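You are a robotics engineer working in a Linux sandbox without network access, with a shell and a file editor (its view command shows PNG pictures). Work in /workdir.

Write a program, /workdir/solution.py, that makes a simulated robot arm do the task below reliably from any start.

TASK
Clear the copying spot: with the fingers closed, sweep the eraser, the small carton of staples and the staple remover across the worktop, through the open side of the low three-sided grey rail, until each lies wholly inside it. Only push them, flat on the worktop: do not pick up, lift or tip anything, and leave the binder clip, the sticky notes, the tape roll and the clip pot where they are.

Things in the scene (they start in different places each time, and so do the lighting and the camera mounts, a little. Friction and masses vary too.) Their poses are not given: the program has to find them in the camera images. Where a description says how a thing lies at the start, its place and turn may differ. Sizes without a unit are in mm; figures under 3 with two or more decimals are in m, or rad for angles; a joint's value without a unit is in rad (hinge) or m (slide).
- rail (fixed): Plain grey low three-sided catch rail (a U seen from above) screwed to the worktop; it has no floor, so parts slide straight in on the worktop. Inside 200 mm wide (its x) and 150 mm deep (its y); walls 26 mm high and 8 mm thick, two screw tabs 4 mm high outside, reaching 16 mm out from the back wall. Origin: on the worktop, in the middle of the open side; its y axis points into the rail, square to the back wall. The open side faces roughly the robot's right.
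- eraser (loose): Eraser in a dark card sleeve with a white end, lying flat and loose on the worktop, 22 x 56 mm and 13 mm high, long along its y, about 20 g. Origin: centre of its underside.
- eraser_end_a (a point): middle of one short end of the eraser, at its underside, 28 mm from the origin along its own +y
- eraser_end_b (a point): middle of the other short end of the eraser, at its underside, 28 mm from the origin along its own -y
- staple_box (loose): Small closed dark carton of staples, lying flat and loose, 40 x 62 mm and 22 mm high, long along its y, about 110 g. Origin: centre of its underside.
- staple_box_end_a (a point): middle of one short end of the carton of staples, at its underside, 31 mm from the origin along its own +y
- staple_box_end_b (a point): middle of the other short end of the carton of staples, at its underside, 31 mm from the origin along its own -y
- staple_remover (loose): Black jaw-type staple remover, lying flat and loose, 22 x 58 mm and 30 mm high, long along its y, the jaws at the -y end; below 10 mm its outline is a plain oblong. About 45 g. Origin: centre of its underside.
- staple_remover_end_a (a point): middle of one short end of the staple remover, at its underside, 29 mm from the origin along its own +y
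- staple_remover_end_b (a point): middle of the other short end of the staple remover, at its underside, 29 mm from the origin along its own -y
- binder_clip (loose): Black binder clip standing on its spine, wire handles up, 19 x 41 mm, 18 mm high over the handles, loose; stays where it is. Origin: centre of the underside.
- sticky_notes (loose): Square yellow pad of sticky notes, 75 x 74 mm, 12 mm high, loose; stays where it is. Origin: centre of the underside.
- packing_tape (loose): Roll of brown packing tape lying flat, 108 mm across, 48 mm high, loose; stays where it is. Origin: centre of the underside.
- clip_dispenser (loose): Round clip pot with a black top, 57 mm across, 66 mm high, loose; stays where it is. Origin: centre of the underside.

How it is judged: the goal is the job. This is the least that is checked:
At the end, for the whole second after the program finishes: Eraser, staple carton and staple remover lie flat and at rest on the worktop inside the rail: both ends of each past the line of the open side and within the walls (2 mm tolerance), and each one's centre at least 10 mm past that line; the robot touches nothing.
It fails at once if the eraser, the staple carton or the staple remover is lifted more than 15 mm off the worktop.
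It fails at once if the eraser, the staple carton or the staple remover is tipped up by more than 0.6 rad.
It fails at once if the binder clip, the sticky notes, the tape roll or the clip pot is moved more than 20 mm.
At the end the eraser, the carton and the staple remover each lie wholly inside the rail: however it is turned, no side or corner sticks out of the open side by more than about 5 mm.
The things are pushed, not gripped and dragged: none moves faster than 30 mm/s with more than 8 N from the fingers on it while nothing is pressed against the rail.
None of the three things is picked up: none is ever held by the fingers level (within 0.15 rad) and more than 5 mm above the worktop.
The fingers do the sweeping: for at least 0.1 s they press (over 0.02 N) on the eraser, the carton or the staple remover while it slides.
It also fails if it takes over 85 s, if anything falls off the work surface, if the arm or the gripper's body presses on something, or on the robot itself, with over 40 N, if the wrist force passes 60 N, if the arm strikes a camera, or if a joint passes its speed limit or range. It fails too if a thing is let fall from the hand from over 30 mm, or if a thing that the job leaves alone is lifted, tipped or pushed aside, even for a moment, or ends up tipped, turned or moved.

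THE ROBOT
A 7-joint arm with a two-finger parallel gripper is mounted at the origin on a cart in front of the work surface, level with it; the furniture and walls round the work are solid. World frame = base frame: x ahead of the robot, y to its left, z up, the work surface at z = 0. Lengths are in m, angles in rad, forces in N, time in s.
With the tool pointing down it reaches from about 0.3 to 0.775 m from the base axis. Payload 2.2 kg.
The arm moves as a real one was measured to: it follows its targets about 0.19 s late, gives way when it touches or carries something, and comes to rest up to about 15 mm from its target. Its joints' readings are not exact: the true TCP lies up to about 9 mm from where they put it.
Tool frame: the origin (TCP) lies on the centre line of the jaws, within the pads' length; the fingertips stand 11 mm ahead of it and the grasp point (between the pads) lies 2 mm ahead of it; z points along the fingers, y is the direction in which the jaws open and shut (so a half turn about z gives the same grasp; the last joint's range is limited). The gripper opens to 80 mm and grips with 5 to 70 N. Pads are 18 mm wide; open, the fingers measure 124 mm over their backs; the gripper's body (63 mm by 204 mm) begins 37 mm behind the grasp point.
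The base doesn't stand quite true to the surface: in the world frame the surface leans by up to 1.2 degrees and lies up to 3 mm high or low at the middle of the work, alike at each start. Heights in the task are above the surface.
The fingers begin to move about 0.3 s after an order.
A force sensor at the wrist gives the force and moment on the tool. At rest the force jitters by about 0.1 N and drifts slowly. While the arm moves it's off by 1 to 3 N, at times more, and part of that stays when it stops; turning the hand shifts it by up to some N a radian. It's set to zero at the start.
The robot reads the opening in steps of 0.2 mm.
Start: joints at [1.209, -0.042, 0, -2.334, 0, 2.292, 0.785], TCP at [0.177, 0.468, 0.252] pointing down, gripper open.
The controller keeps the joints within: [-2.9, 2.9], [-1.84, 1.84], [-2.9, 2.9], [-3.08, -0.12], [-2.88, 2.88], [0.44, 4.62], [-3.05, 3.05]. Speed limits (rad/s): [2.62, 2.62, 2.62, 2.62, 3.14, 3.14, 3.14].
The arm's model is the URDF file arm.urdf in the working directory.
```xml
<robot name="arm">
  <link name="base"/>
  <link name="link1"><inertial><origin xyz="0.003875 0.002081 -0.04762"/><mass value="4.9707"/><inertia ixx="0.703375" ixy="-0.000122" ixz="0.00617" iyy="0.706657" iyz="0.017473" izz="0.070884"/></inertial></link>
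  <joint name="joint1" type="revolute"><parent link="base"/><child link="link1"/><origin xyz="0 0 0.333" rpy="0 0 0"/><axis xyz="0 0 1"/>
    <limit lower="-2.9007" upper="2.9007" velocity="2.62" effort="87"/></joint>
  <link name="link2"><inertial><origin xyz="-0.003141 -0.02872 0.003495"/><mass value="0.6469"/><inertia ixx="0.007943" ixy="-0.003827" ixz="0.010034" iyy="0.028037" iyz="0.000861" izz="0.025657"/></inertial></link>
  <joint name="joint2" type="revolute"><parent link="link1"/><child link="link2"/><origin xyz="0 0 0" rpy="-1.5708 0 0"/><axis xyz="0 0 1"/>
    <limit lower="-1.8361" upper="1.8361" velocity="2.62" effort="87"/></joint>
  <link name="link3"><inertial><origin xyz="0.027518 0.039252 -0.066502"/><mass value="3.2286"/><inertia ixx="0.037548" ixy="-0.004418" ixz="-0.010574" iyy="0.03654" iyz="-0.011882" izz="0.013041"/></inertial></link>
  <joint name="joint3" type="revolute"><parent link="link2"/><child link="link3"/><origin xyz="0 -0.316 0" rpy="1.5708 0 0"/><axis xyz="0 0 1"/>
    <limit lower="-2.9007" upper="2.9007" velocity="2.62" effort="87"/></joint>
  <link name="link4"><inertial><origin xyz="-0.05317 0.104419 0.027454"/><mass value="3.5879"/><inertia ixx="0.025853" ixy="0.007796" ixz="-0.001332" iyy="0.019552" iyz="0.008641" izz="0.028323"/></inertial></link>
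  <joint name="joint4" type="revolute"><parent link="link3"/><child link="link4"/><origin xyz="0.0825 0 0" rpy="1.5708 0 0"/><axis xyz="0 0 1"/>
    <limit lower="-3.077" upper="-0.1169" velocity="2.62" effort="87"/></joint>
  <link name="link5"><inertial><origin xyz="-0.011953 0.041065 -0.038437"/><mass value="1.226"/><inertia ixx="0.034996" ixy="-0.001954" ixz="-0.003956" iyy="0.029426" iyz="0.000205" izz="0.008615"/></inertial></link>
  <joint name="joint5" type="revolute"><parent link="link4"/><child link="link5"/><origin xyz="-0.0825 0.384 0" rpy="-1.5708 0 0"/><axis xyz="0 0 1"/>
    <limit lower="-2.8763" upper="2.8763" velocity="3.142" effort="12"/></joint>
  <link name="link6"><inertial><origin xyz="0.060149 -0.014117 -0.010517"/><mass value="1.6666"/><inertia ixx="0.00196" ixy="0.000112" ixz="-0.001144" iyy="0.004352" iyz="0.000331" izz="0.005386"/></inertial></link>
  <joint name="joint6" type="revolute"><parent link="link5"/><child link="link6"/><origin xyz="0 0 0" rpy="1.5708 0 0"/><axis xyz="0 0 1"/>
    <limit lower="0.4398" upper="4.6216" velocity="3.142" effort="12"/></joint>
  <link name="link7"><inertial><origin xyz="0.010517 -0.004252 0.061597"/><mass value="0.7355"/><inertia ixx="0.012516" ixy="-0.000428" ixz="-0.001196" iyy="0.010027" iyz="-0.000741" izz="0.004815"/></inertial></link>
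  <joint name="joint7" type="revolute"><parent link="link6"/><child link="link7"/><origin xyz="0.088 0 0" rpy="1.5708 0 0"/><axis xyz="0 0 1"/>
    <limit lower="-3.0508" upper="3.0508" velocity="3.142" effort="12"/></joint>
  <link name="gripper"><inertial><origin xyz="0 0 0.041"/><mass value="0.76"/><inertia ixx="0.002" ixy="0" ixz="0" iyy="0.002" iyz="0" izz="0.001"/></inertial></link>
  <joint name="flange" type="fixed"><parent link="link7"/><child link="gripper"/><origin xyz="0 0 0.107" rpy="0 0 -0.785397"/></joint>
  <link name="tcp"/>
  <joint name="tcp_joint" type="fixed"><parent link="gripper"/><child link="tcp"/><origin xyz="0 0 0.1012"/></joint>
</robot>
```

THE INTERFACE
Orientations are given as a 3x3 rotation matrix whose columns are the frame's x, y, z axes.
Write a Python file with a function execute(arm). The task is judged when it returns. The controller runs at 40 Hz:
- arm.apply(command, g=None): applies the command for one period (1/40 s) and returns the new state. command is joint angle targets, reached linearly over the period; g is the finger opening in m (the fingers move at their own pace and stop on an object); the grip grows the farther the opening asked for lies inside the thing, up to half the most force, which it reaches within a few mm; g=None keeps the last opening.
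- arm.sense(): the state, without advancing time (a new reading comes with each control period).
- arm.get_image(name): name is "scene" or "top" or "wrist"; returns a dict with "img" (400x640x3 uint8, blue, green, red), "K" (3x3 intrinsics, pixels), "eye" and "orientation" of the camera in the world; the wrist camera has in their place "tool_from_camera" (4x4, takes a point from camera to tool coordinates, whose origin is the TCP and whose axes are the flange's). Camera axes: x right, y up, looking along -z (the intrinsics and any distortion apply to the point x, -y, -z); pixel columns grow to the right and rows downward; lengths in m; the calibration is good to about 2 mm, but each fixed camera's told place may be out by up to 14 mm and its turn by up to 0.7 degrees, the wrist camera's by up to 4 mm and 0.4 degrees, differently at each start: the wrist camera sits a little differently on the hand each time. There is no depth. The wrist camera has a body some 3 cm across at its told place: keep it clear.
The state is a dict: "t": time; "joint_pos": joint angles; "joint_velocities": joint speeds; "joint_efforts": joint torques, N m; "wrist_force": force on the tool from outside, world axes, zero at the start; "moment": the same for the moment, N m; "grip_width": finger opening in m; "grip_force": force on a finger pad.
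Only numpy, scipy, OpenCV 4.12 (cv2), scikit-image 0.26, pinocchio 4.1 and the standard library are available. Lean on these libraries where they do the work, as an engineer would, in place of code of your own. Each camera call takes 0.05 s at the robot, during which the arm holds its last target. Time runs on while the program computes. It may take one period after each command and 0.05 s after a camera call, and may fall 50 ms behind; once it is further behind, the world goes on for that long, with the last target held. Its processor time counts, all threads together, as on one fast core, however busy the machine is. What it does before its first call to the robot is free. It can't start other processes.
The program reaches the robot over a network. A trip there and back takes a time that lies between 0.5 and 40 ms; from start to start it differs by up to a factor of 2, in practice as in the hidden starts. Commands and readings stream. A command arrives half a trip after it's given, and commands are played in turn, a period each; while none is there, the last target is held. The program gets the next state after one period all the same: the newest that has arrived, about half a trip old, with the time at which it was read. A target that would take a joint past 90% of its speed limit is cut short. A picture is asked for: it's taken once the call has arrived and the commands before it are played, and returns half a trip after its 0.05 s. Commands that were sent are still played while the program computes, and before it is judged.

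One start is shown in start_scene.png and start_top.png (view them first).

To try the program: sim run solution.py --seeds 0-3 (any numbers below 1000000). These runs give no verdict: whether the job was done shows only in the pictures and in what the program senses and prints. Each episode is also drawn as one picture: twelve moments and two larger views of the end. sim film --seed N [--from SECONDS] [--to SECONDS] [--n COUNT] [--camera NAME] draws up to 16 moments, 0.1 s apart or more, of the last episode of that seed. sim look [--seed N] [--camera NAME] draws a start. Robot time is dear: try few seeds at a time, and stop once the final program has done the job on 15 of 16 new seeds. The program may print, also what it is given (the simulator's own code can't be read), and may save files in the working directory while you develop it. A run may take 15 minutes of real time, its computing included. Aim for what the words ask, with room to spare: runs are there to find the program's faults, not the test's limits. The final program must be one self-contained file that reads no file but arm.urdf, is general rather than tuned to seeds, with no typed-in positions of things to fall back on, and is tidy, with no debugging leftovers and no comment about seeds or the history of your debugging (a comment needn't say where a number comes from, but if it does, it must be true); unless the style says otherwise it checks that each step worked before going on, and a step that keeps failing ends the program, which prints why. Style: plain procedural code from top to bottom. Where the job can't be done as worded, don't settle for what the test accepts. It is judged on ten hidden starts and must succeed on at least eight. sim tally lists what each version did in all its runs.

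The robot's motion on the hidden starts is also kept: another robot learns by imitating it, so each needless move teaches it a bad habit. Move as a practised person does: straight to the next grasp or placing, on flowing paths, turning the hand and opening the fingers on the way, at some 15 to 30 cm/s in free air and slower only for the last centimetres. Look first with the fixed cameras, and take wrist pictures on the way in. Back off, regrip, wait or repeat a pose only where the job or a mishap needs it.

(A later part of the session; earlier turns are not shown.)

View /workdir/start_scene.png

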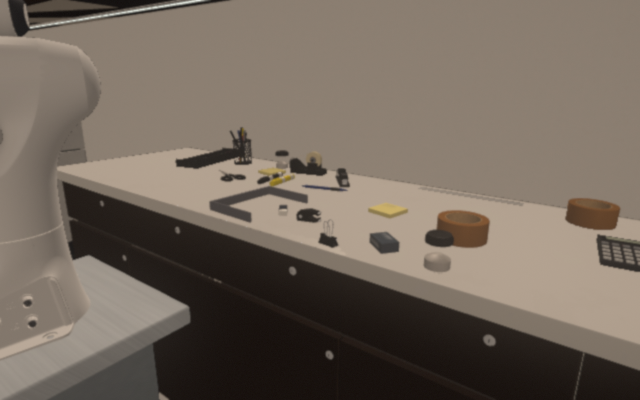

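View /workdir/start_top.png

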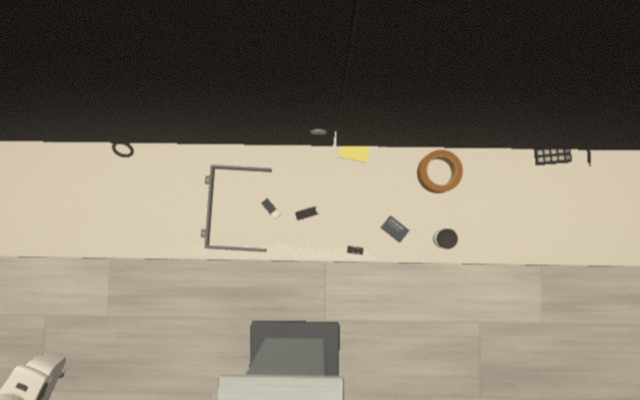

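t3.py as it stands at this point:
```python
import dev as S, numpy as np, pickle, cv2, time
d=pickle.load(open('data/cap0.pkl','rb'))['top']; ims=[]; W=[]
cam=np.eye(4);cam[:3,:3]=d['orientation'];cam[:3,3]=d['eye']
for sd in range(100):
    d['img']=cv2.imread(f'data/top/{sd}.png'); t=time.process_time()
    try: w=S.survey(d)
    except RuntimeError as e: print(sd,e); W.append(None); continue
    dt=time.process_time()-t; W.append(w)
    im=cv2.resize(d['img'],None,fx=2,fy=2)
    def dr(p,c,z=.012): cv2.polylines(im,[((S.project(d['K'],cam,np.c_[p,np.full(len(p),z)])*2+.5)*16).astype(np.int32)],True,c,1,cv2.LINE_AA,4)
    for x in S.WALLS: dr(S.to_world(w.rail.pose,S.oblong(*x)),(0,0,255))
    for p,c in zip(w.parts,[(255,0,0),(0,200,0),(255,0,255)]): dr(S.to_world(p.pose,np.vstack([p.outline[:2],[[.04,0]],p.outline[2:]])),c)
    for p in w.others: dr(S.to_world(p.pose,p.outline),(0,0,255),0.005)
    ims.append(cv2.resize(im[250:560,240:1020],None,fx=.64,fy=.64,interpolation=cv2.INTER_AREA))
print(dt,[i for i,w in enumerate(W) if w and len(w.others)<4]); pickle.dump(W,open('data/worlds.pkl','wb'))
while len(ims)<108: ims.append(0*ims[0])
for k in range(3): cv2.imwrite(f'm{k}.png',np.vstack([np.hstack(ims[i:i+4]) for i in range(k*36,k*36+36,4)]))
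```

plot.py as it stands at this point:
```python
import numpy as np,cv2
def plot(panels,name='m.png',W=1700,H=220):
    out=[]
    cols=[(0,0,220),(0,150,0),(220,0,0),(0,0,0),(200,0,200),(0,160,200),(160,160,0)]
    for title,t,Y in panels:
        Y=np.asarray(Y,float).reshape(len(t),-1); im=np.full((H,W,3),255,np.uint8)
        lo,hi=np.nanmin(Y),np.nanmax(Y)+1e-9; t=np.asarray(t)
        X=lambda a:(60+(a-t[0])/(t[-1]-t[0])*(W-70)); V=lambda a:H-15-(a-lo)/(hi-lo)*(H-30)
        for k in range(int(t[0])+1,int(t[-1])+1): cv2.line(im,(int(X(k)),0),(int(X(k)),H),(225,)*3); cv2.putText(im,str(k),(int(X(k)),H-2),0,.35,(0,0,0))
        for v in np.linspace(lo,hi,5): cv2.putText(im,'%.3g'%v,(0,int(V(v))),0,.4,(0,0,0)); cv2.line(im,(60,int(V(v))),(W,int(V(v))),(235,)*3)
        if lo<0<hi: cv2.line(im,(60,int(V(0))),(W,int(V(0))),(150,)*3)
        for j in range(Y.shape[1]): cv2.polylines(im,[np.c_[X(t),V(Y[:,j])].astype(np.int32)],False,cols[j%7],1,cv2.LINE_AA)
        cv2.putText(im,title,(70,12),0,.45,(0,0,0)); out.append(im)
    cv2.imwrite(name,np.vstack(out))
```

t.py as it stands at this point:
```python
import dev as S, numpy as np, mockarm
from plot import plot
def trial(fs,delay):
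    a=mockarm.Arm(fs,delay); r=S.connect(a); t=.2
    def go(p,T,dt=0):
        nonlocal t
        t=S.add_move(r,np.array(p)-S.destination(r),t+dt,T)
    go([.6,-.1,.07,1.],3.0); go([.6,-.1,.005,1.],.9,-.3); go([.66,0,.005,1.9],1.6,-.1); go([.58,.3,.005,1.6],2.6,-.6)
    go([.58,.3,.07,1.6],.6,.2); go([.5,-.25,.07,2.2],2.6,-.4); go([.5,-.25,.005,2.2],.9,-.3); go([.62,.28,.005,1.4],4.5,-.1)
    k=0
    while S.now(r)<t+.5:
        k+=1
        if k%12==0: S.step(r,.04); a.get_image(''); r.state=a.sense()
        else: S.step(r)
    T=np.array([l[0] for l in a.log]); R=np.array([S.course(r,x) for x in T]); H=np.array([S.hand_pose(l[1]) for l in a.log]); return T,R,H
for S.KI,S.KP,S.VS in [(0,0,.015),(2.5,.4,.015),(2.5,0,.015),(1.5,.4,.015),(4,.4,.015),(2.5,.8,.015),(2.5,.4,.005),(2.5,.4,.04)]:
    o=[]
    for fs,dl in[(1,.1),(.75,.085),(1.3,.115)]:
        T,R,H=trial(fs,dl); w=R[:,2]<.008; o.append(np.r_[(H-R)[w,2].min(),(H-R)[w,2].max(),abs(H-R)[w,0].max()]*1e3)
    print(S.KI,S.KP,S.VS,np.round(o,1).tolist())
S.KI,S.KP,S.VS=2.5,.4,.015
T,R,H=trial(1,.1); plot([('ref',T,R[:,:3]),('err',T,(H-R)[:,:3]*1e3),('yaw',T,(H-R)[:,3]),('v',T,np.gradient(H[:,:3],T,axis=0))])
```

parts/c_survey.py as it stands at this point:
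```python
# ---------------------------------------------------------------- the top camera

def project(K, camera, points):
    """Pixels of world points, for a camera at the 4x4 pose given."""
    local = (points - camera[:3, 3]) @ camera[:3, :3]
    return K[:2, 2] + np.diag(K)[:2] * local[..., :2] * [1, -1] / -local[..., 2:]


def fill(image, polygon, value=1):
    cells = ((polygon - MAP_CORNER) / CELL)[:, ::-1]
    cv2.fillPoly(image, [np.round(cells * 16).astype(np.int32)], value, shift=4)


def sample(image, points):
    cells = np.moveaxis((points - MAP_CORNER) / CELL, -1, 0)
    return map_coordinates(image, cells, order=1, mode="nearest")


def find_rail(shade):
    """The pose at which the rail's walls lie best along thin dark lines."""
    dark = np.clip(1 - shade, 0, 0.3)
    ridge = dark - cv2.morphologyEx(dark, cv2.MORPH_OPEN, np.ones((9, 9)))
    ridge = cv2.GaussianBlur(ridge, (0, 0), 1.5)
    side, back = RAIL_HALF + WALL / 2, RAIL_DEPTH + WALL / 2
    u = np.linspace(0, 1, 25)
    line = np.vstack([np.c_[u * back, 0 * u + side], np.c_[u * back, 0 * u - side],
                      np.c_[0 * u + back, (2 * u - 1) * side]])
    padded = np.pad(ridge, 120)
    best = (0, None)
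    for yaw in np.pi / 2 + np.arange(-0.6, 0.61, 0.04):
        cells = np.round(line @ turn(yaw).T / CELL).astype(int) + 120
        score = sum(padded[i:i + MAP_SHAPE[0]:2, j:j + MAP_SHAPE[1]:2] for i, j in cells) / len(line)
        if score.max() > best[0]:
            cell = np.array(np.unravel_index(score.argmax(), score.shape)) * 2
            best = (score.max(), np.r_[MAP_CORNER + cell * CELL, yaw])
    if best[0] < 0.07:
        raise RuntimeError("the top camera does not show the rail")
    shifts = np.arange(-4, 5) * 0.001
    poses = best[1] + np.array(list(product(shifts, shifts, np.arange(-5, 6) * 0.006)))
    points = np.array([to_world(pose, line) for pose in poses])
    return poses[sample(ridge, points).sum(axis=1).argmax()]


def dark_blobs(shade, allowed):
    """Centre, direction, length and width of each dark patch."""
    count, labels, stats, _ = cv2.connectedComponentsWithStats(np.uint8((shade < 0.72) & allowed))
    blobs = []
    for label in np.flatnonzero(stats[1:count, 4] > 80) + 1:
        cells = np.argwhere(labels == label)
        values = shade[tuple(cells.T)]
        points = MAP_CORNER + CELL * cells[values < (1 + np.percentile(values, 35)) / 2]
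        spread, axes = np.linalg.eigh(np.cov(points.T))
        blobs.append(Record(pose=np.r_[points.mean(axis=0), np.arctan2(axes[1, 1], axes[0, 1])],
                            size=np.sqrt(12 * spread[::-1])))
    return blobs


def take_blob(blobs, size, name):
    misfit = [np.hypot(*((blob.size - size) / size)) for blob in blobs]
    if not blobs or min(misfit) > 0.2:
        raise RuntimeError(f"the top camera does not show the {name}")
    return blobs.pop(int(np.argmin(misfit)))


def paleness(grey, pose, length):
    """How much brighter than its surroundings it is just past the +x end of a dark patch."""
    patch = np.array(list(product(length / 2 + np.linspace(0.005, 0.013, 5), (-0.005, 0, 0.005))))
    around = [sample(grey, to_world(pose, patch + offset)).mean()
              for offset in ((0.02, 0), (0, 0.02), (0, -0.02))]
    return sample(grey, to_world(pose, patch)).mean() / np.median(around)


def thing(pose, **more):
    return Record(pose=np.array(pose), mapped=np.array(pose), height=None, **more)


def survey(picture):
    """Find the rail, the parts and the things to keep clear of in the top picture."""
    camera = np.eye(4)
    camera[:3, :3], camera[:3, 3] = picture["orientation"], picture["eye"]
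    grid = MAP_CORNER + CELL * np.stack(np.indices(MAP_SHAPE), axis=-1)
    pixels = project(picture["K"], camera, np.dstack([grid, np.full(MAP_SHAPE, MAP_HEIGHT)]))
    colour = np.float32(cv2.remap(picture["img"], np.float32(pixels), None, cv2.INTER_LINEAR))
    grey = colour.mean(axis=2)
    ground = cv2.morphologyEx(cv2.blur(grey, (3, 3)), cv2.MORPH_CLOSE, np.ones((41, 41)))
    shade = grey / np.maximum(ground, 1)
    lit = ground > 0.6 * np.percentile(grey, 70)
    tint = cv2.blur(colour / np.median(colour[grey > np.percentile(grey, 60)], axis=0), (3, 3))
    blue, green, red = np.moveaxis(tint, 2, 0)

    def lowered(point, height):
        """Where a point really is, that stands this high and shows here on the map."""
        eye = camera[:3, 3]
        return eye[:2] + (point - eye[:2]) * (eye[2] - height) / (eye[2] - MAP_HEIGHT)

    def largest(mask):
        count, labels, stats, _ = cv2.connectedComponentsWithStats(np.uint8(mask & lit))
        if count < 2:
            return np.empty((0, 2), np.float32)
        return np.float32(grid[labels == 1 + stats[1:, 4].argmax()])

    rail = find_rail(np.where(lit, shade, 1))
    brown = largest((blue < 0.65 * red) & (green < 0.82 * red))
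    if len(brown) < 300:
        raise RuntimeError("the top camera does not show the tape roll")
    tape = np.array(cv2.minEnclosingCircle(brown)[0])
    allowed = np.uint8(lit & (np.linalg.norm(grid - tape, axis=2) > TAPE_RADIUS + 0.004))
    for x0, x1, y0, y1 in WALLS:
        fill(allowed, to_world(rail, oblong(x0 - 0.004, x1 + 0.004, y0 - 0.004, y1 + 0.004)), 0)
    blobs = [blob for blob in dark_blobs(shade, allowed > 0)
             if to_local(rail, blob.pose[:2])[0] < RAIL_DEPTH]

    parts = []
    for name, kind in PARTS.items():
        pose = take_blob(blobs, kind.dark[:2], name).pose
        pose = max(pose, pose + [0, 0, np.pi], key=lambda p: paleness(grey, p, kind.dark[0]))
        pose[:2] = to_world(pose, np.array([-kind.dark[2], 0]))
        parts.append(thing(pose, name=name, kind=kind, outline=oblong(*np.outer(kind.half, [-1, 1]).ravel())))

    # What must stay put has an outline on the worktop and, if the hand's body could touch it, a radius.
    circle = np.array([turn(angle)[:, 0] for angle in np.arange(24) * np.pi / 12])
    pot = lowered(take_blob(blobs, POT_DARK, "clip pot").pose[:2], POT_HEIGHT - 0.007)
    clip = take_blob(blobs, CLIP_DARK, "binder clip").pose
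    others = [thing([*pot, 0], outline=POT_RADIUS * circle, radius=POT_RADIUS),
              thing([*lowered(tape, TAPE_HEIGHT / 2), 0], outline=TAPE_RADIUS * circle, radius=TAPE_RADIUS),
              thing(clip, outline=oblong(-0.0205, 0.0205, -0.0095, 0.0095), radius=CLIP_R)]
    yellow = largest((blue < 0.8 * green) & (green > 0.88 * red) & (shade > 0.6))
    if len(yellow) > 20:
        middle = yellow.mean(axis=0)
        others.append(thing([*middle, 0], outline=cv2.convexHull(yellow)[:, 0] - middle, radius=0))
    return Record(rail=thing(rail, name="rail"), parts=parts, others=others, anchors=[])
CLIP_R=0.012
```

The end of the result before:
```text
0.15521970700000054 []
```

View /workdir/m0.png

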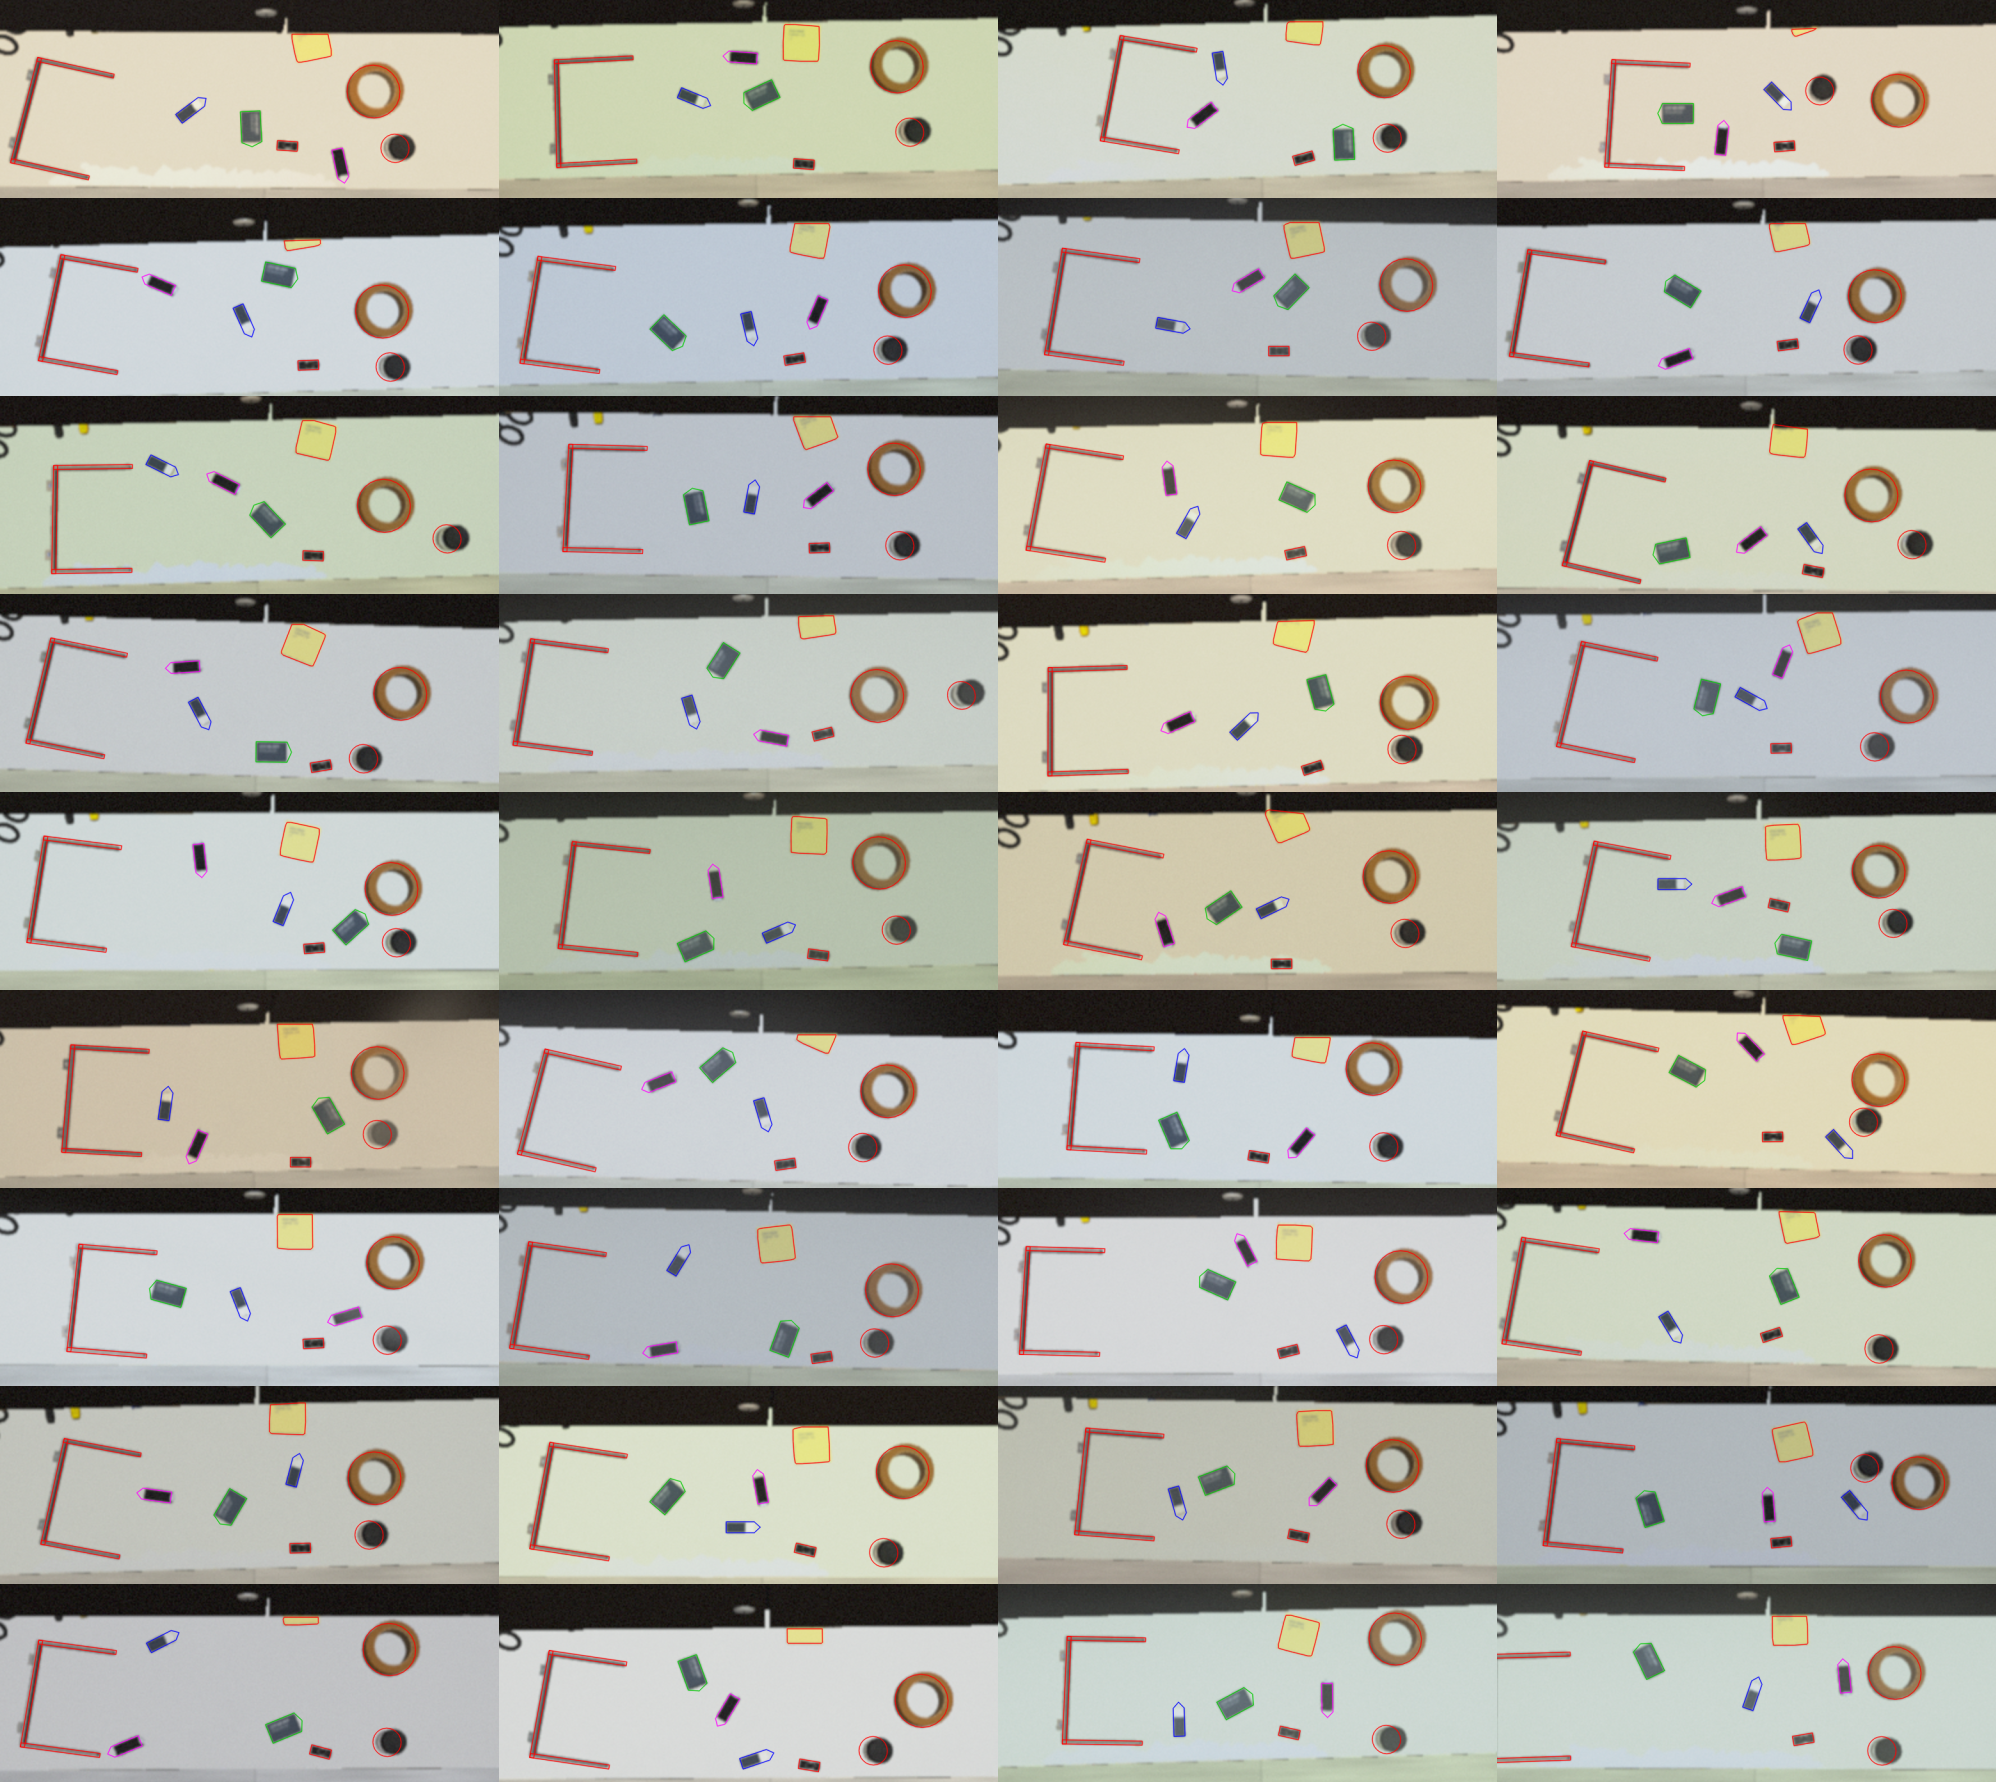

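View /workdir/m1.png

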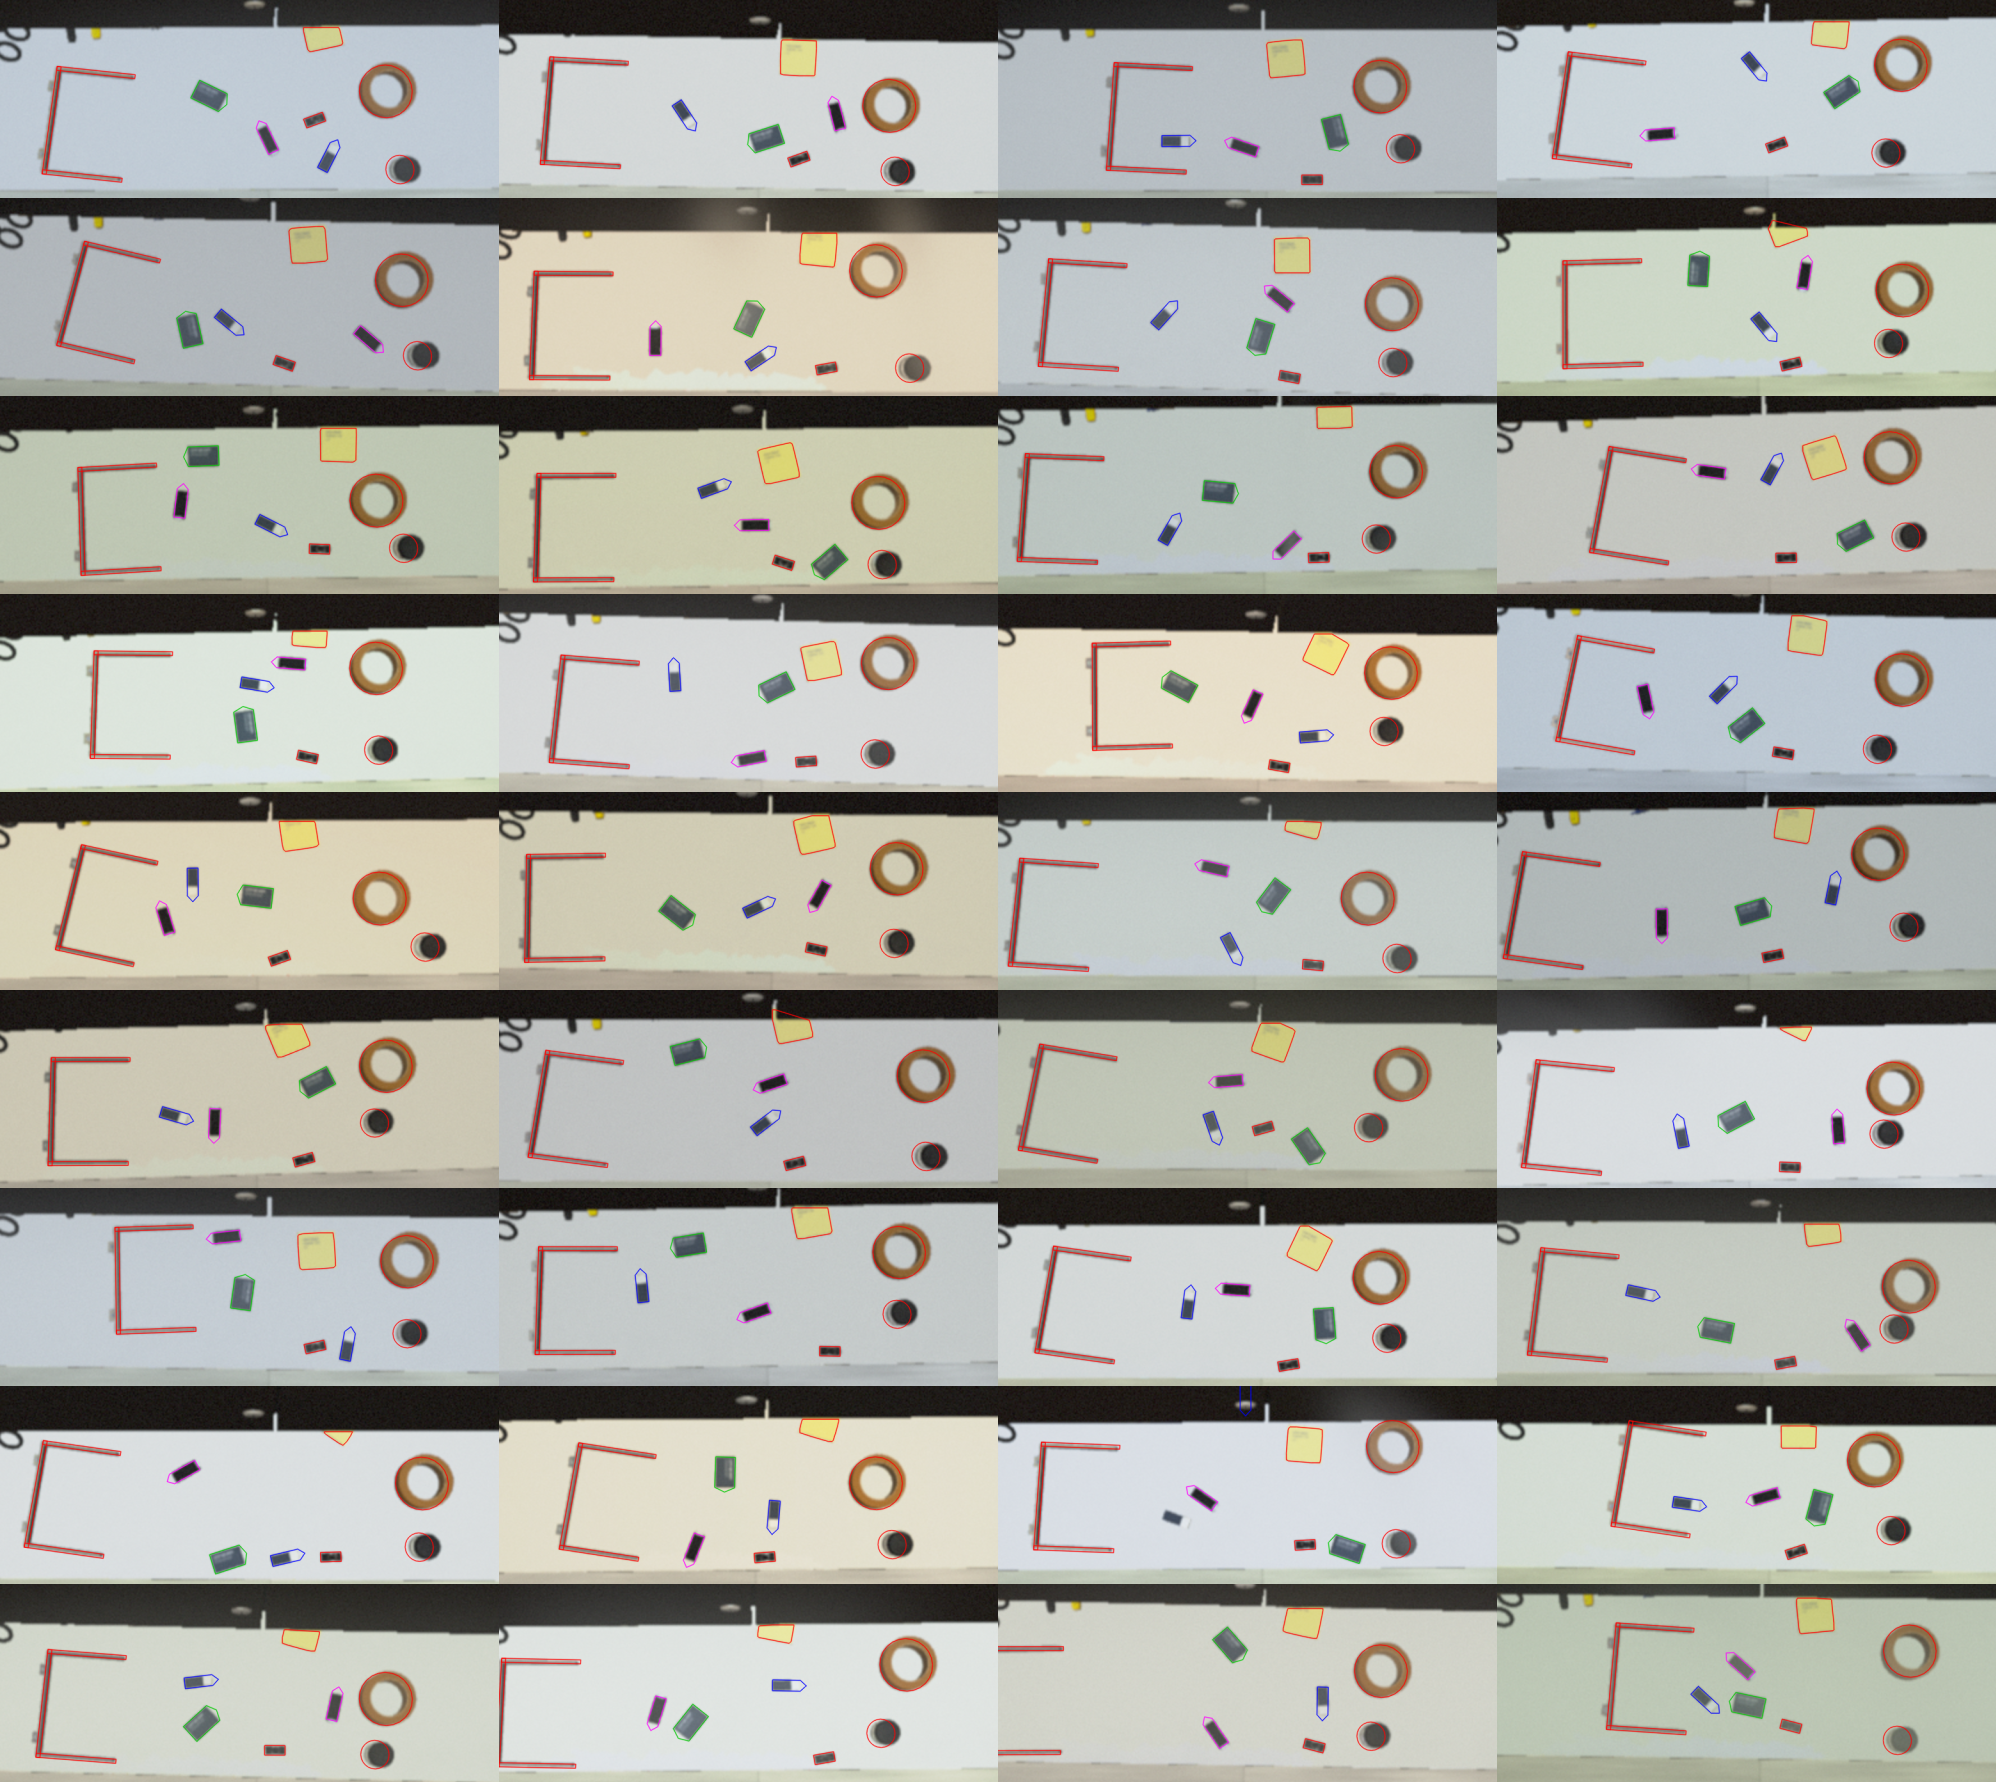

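```bash
cd /workdir; python3 - <<'E'
s=open('parts/c_survey.py').read()
s=s.replace("""    lit = ground > 0.6 * np.percentile(grey, 70)
""","""    bright = np.uint8(grey > 0.6 * np.percentile(grey, 70))
    lit = cv2.morphologyEx(cv2.morphologyEx(bright, cv2.MORPH_OPEN, np.ones((11, 11))),
                           cv2.MORPH_CLOSE, np.ones((71, 71))) > 0
""")
open('parts/c_survey.py','w').write(s)
E
cat parts/a_head.py parts/a2_const.py parts/b_motion.py parts/c_survey.py > dev.py; python3 t3.py
cp dev.py ex2.py; cat >> ex2.py <<'E'
import pickle
def execute(arm):
    top=arm.get_image('top'); w=survey(top); r=connect(arm); log=[]; pics=[]
    def st(lead=0): step(r,lead); log.append((r.state,course(r,r.state['t'])))
    def pic(tag):
        st(.04); s0=r.state; d=arm.get_image('wrist'); r.state=arm.sense(); d.update(s0=s0,s=r.state,tag=tag); pics.append(d)
    def go(p,T,tag=None,every=0):
        t=add_move(r,np.array(p)-destination(r),now(r),T); k=0
        while now(r)<t+.15:
            k+=1
            if every and k%every==0: pic('move')
            else: st()
        if tag: pic(tag)
    def view(p,yaw,back,z,tag,T=1.,side=0): go([*(p.pose[:2]-turn(yaw)@[back,side]),z,yaw],T,tag)
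    def touch():
        f0=r.state['wrist_force'][2]; add_move(r,[0,0,-.04,0],now(r),2.,.2)
        while r.state['wrist_force'][2]-f0<3 and now(r)<r.moves[-1][0][-1]: st()
        print('touch',hand_pose(r.state['joint_pos']).round(4)); brake(r,.1)
        go(destination(r)+[0,0,.06,0],.7)
    pic('open'); e,c,m=w.parts; h=np.pi/2
    go([*(c.pose[:2]-[0,.04]),.07,h],2.6,'carton',10)
    view(c,h,.04,.04,'carton',.6); view(c,.6,.02,.05,'carton')
    view(e,h,.04,.04,'eraser'); view(e,2.4,.03,.04,'eraser',side=.02);view(e,h,.03,.07,'eraser')
    for yaw,b,sd in[(h,.04,0),(2.4,.01,0),(2.4,.03,.06),(h,.0,0),(.8,.0,.0),(.8,.04,-.06),(0,.02,0)]: view(m,yaw,b,.045,'remover',side=sd)
    go([*(m.pose[:2]-[0,.04]),.07,h],1.2)
    go([*(w.rail.pose[:2]+[.06,0]),.07,h],2,'rail',8)
    go([*(w.rail.pose[:2]+[.06,.02]),.02,h],.8); touch()
    go([.52,.2,.07,h],1,'rail');go([.52,.2,.02,h],.7); touch()
    cl=w.others[2]; view(cl,h,.0,.08,'clip',2.); view(cl,h,.0,.07,'clip',side=-.08); view(cl,h,.0,.036,'clip',side=-.07)
    view(cl,h,.0,.036,'clip',2.,side=.04);view(cl,h,.0,.08,'clip')
    pickle.dump((log,pics,w,top),open('data/ex2.pkl','wb'))
E
sim run ex2.py --seeds 9-9
cat > t.py <<'E'
import pickle,numpy as np,cv2, dev as S
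from plot import plot
log,pics,w,top=pickle.load(open('data/ex2.pkl','rb'))
T=np.array([l[0]['t'] for l in log]);R=np.array([l[1] for l in log]);H=np.array([S.hand_pose(l[0]['joint_pos']) for l in log])
plot([('ref',T,R[:,:3]),('err',T,(H-R)[:,:3].clip(-.008,.008)*1e3),('yaw',T,(H-R)[:,3]),('f',T,[l[0]['wrist_force'] for l in log])])
ims=[cv2.putText(cv2.resize(p['img'],None,fx=.5,fy=.5,interpolation=cv2.INTER_AREA),str(i),(5,20),0,.7,(0,0,255)) for i,p in enumerate(pics)]
while len(ims)%6: ims.append(0*ims[0])
cv2.imwrite('m2.png',np.vstack([np.hstack(ims[i:i+6]) for i in range(0,len(ims),6)]))
print([round(p['s']['t']-p['s0']['t'],3) for p in pics]); print(pics[0]['K'],pics[0]['tool_from_camera'],top['K'],top['eye'],pics[-1]['s']['grip_width'])
E
python3 t.py
```

View /workdir/m.png

View /workdir/m2.png

```text
0.12993755500000148 []
seed 9: ran (38.4 s, 0.36 s of it while the program computed)
  peaks (forces smoothed over 0.04 s; joint_speed as a share of its limit): {'wrist_N': 6.1, 'joint_speed': 0.7}
  printed:
    touch [6.7410e-01 1.6990e-01 8.0000e-04 1.5724e+00]
    touch [5.2270e-01 2.0000e-01 1.4000e-03 1.5716e+00]
seed 9 drawn, picture: /workdir/pics/film_3_9.png
1 run
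[0.083, 0.083, 0.075, 0.083, 0.075, 0.083, 0.083, 0.083, 0.083, 0.075, 0.083, 0.083, 0.083, 0.083, 0.075, 0.083, 0.075, 0.083, 0.083, 0.083, 0.083, 0.075, 0.083, 0.083, 0.083, 0.083, 0.075, 0.083, 0.075, 0.083, 0.083, 0.083, 0.083, 0.075, 0.083, 0.083, 0.083]
[[304.88773087   0.         320.37213807]
 [  0.         304.88773087 201.28917875]
 [  0.           0.           1.        ]] [[ 2.29000274e-05  9.42681397e-01  3.33694147e-01  7.12617403e-02]
 [ 9.99999308e-01  3.70995712e-04 -1.11668356e-03  2.11812009e-03]
 [-1.17647591e-03  3.33693941e-01 -9.42680736e-01 -8.14389617e-02]
 [ 0.00000000e+00  0.00000000e+00  0.00000000e+00  1.00000000e+00]] [[519.94935639   0.         317.59198463]
 [  0.         519.94935639 199.05305373]
 [  0.           0.           1.        ]] [ 0.4607567  -0.06555872  1.36348199] 0.0004890000000000001
```

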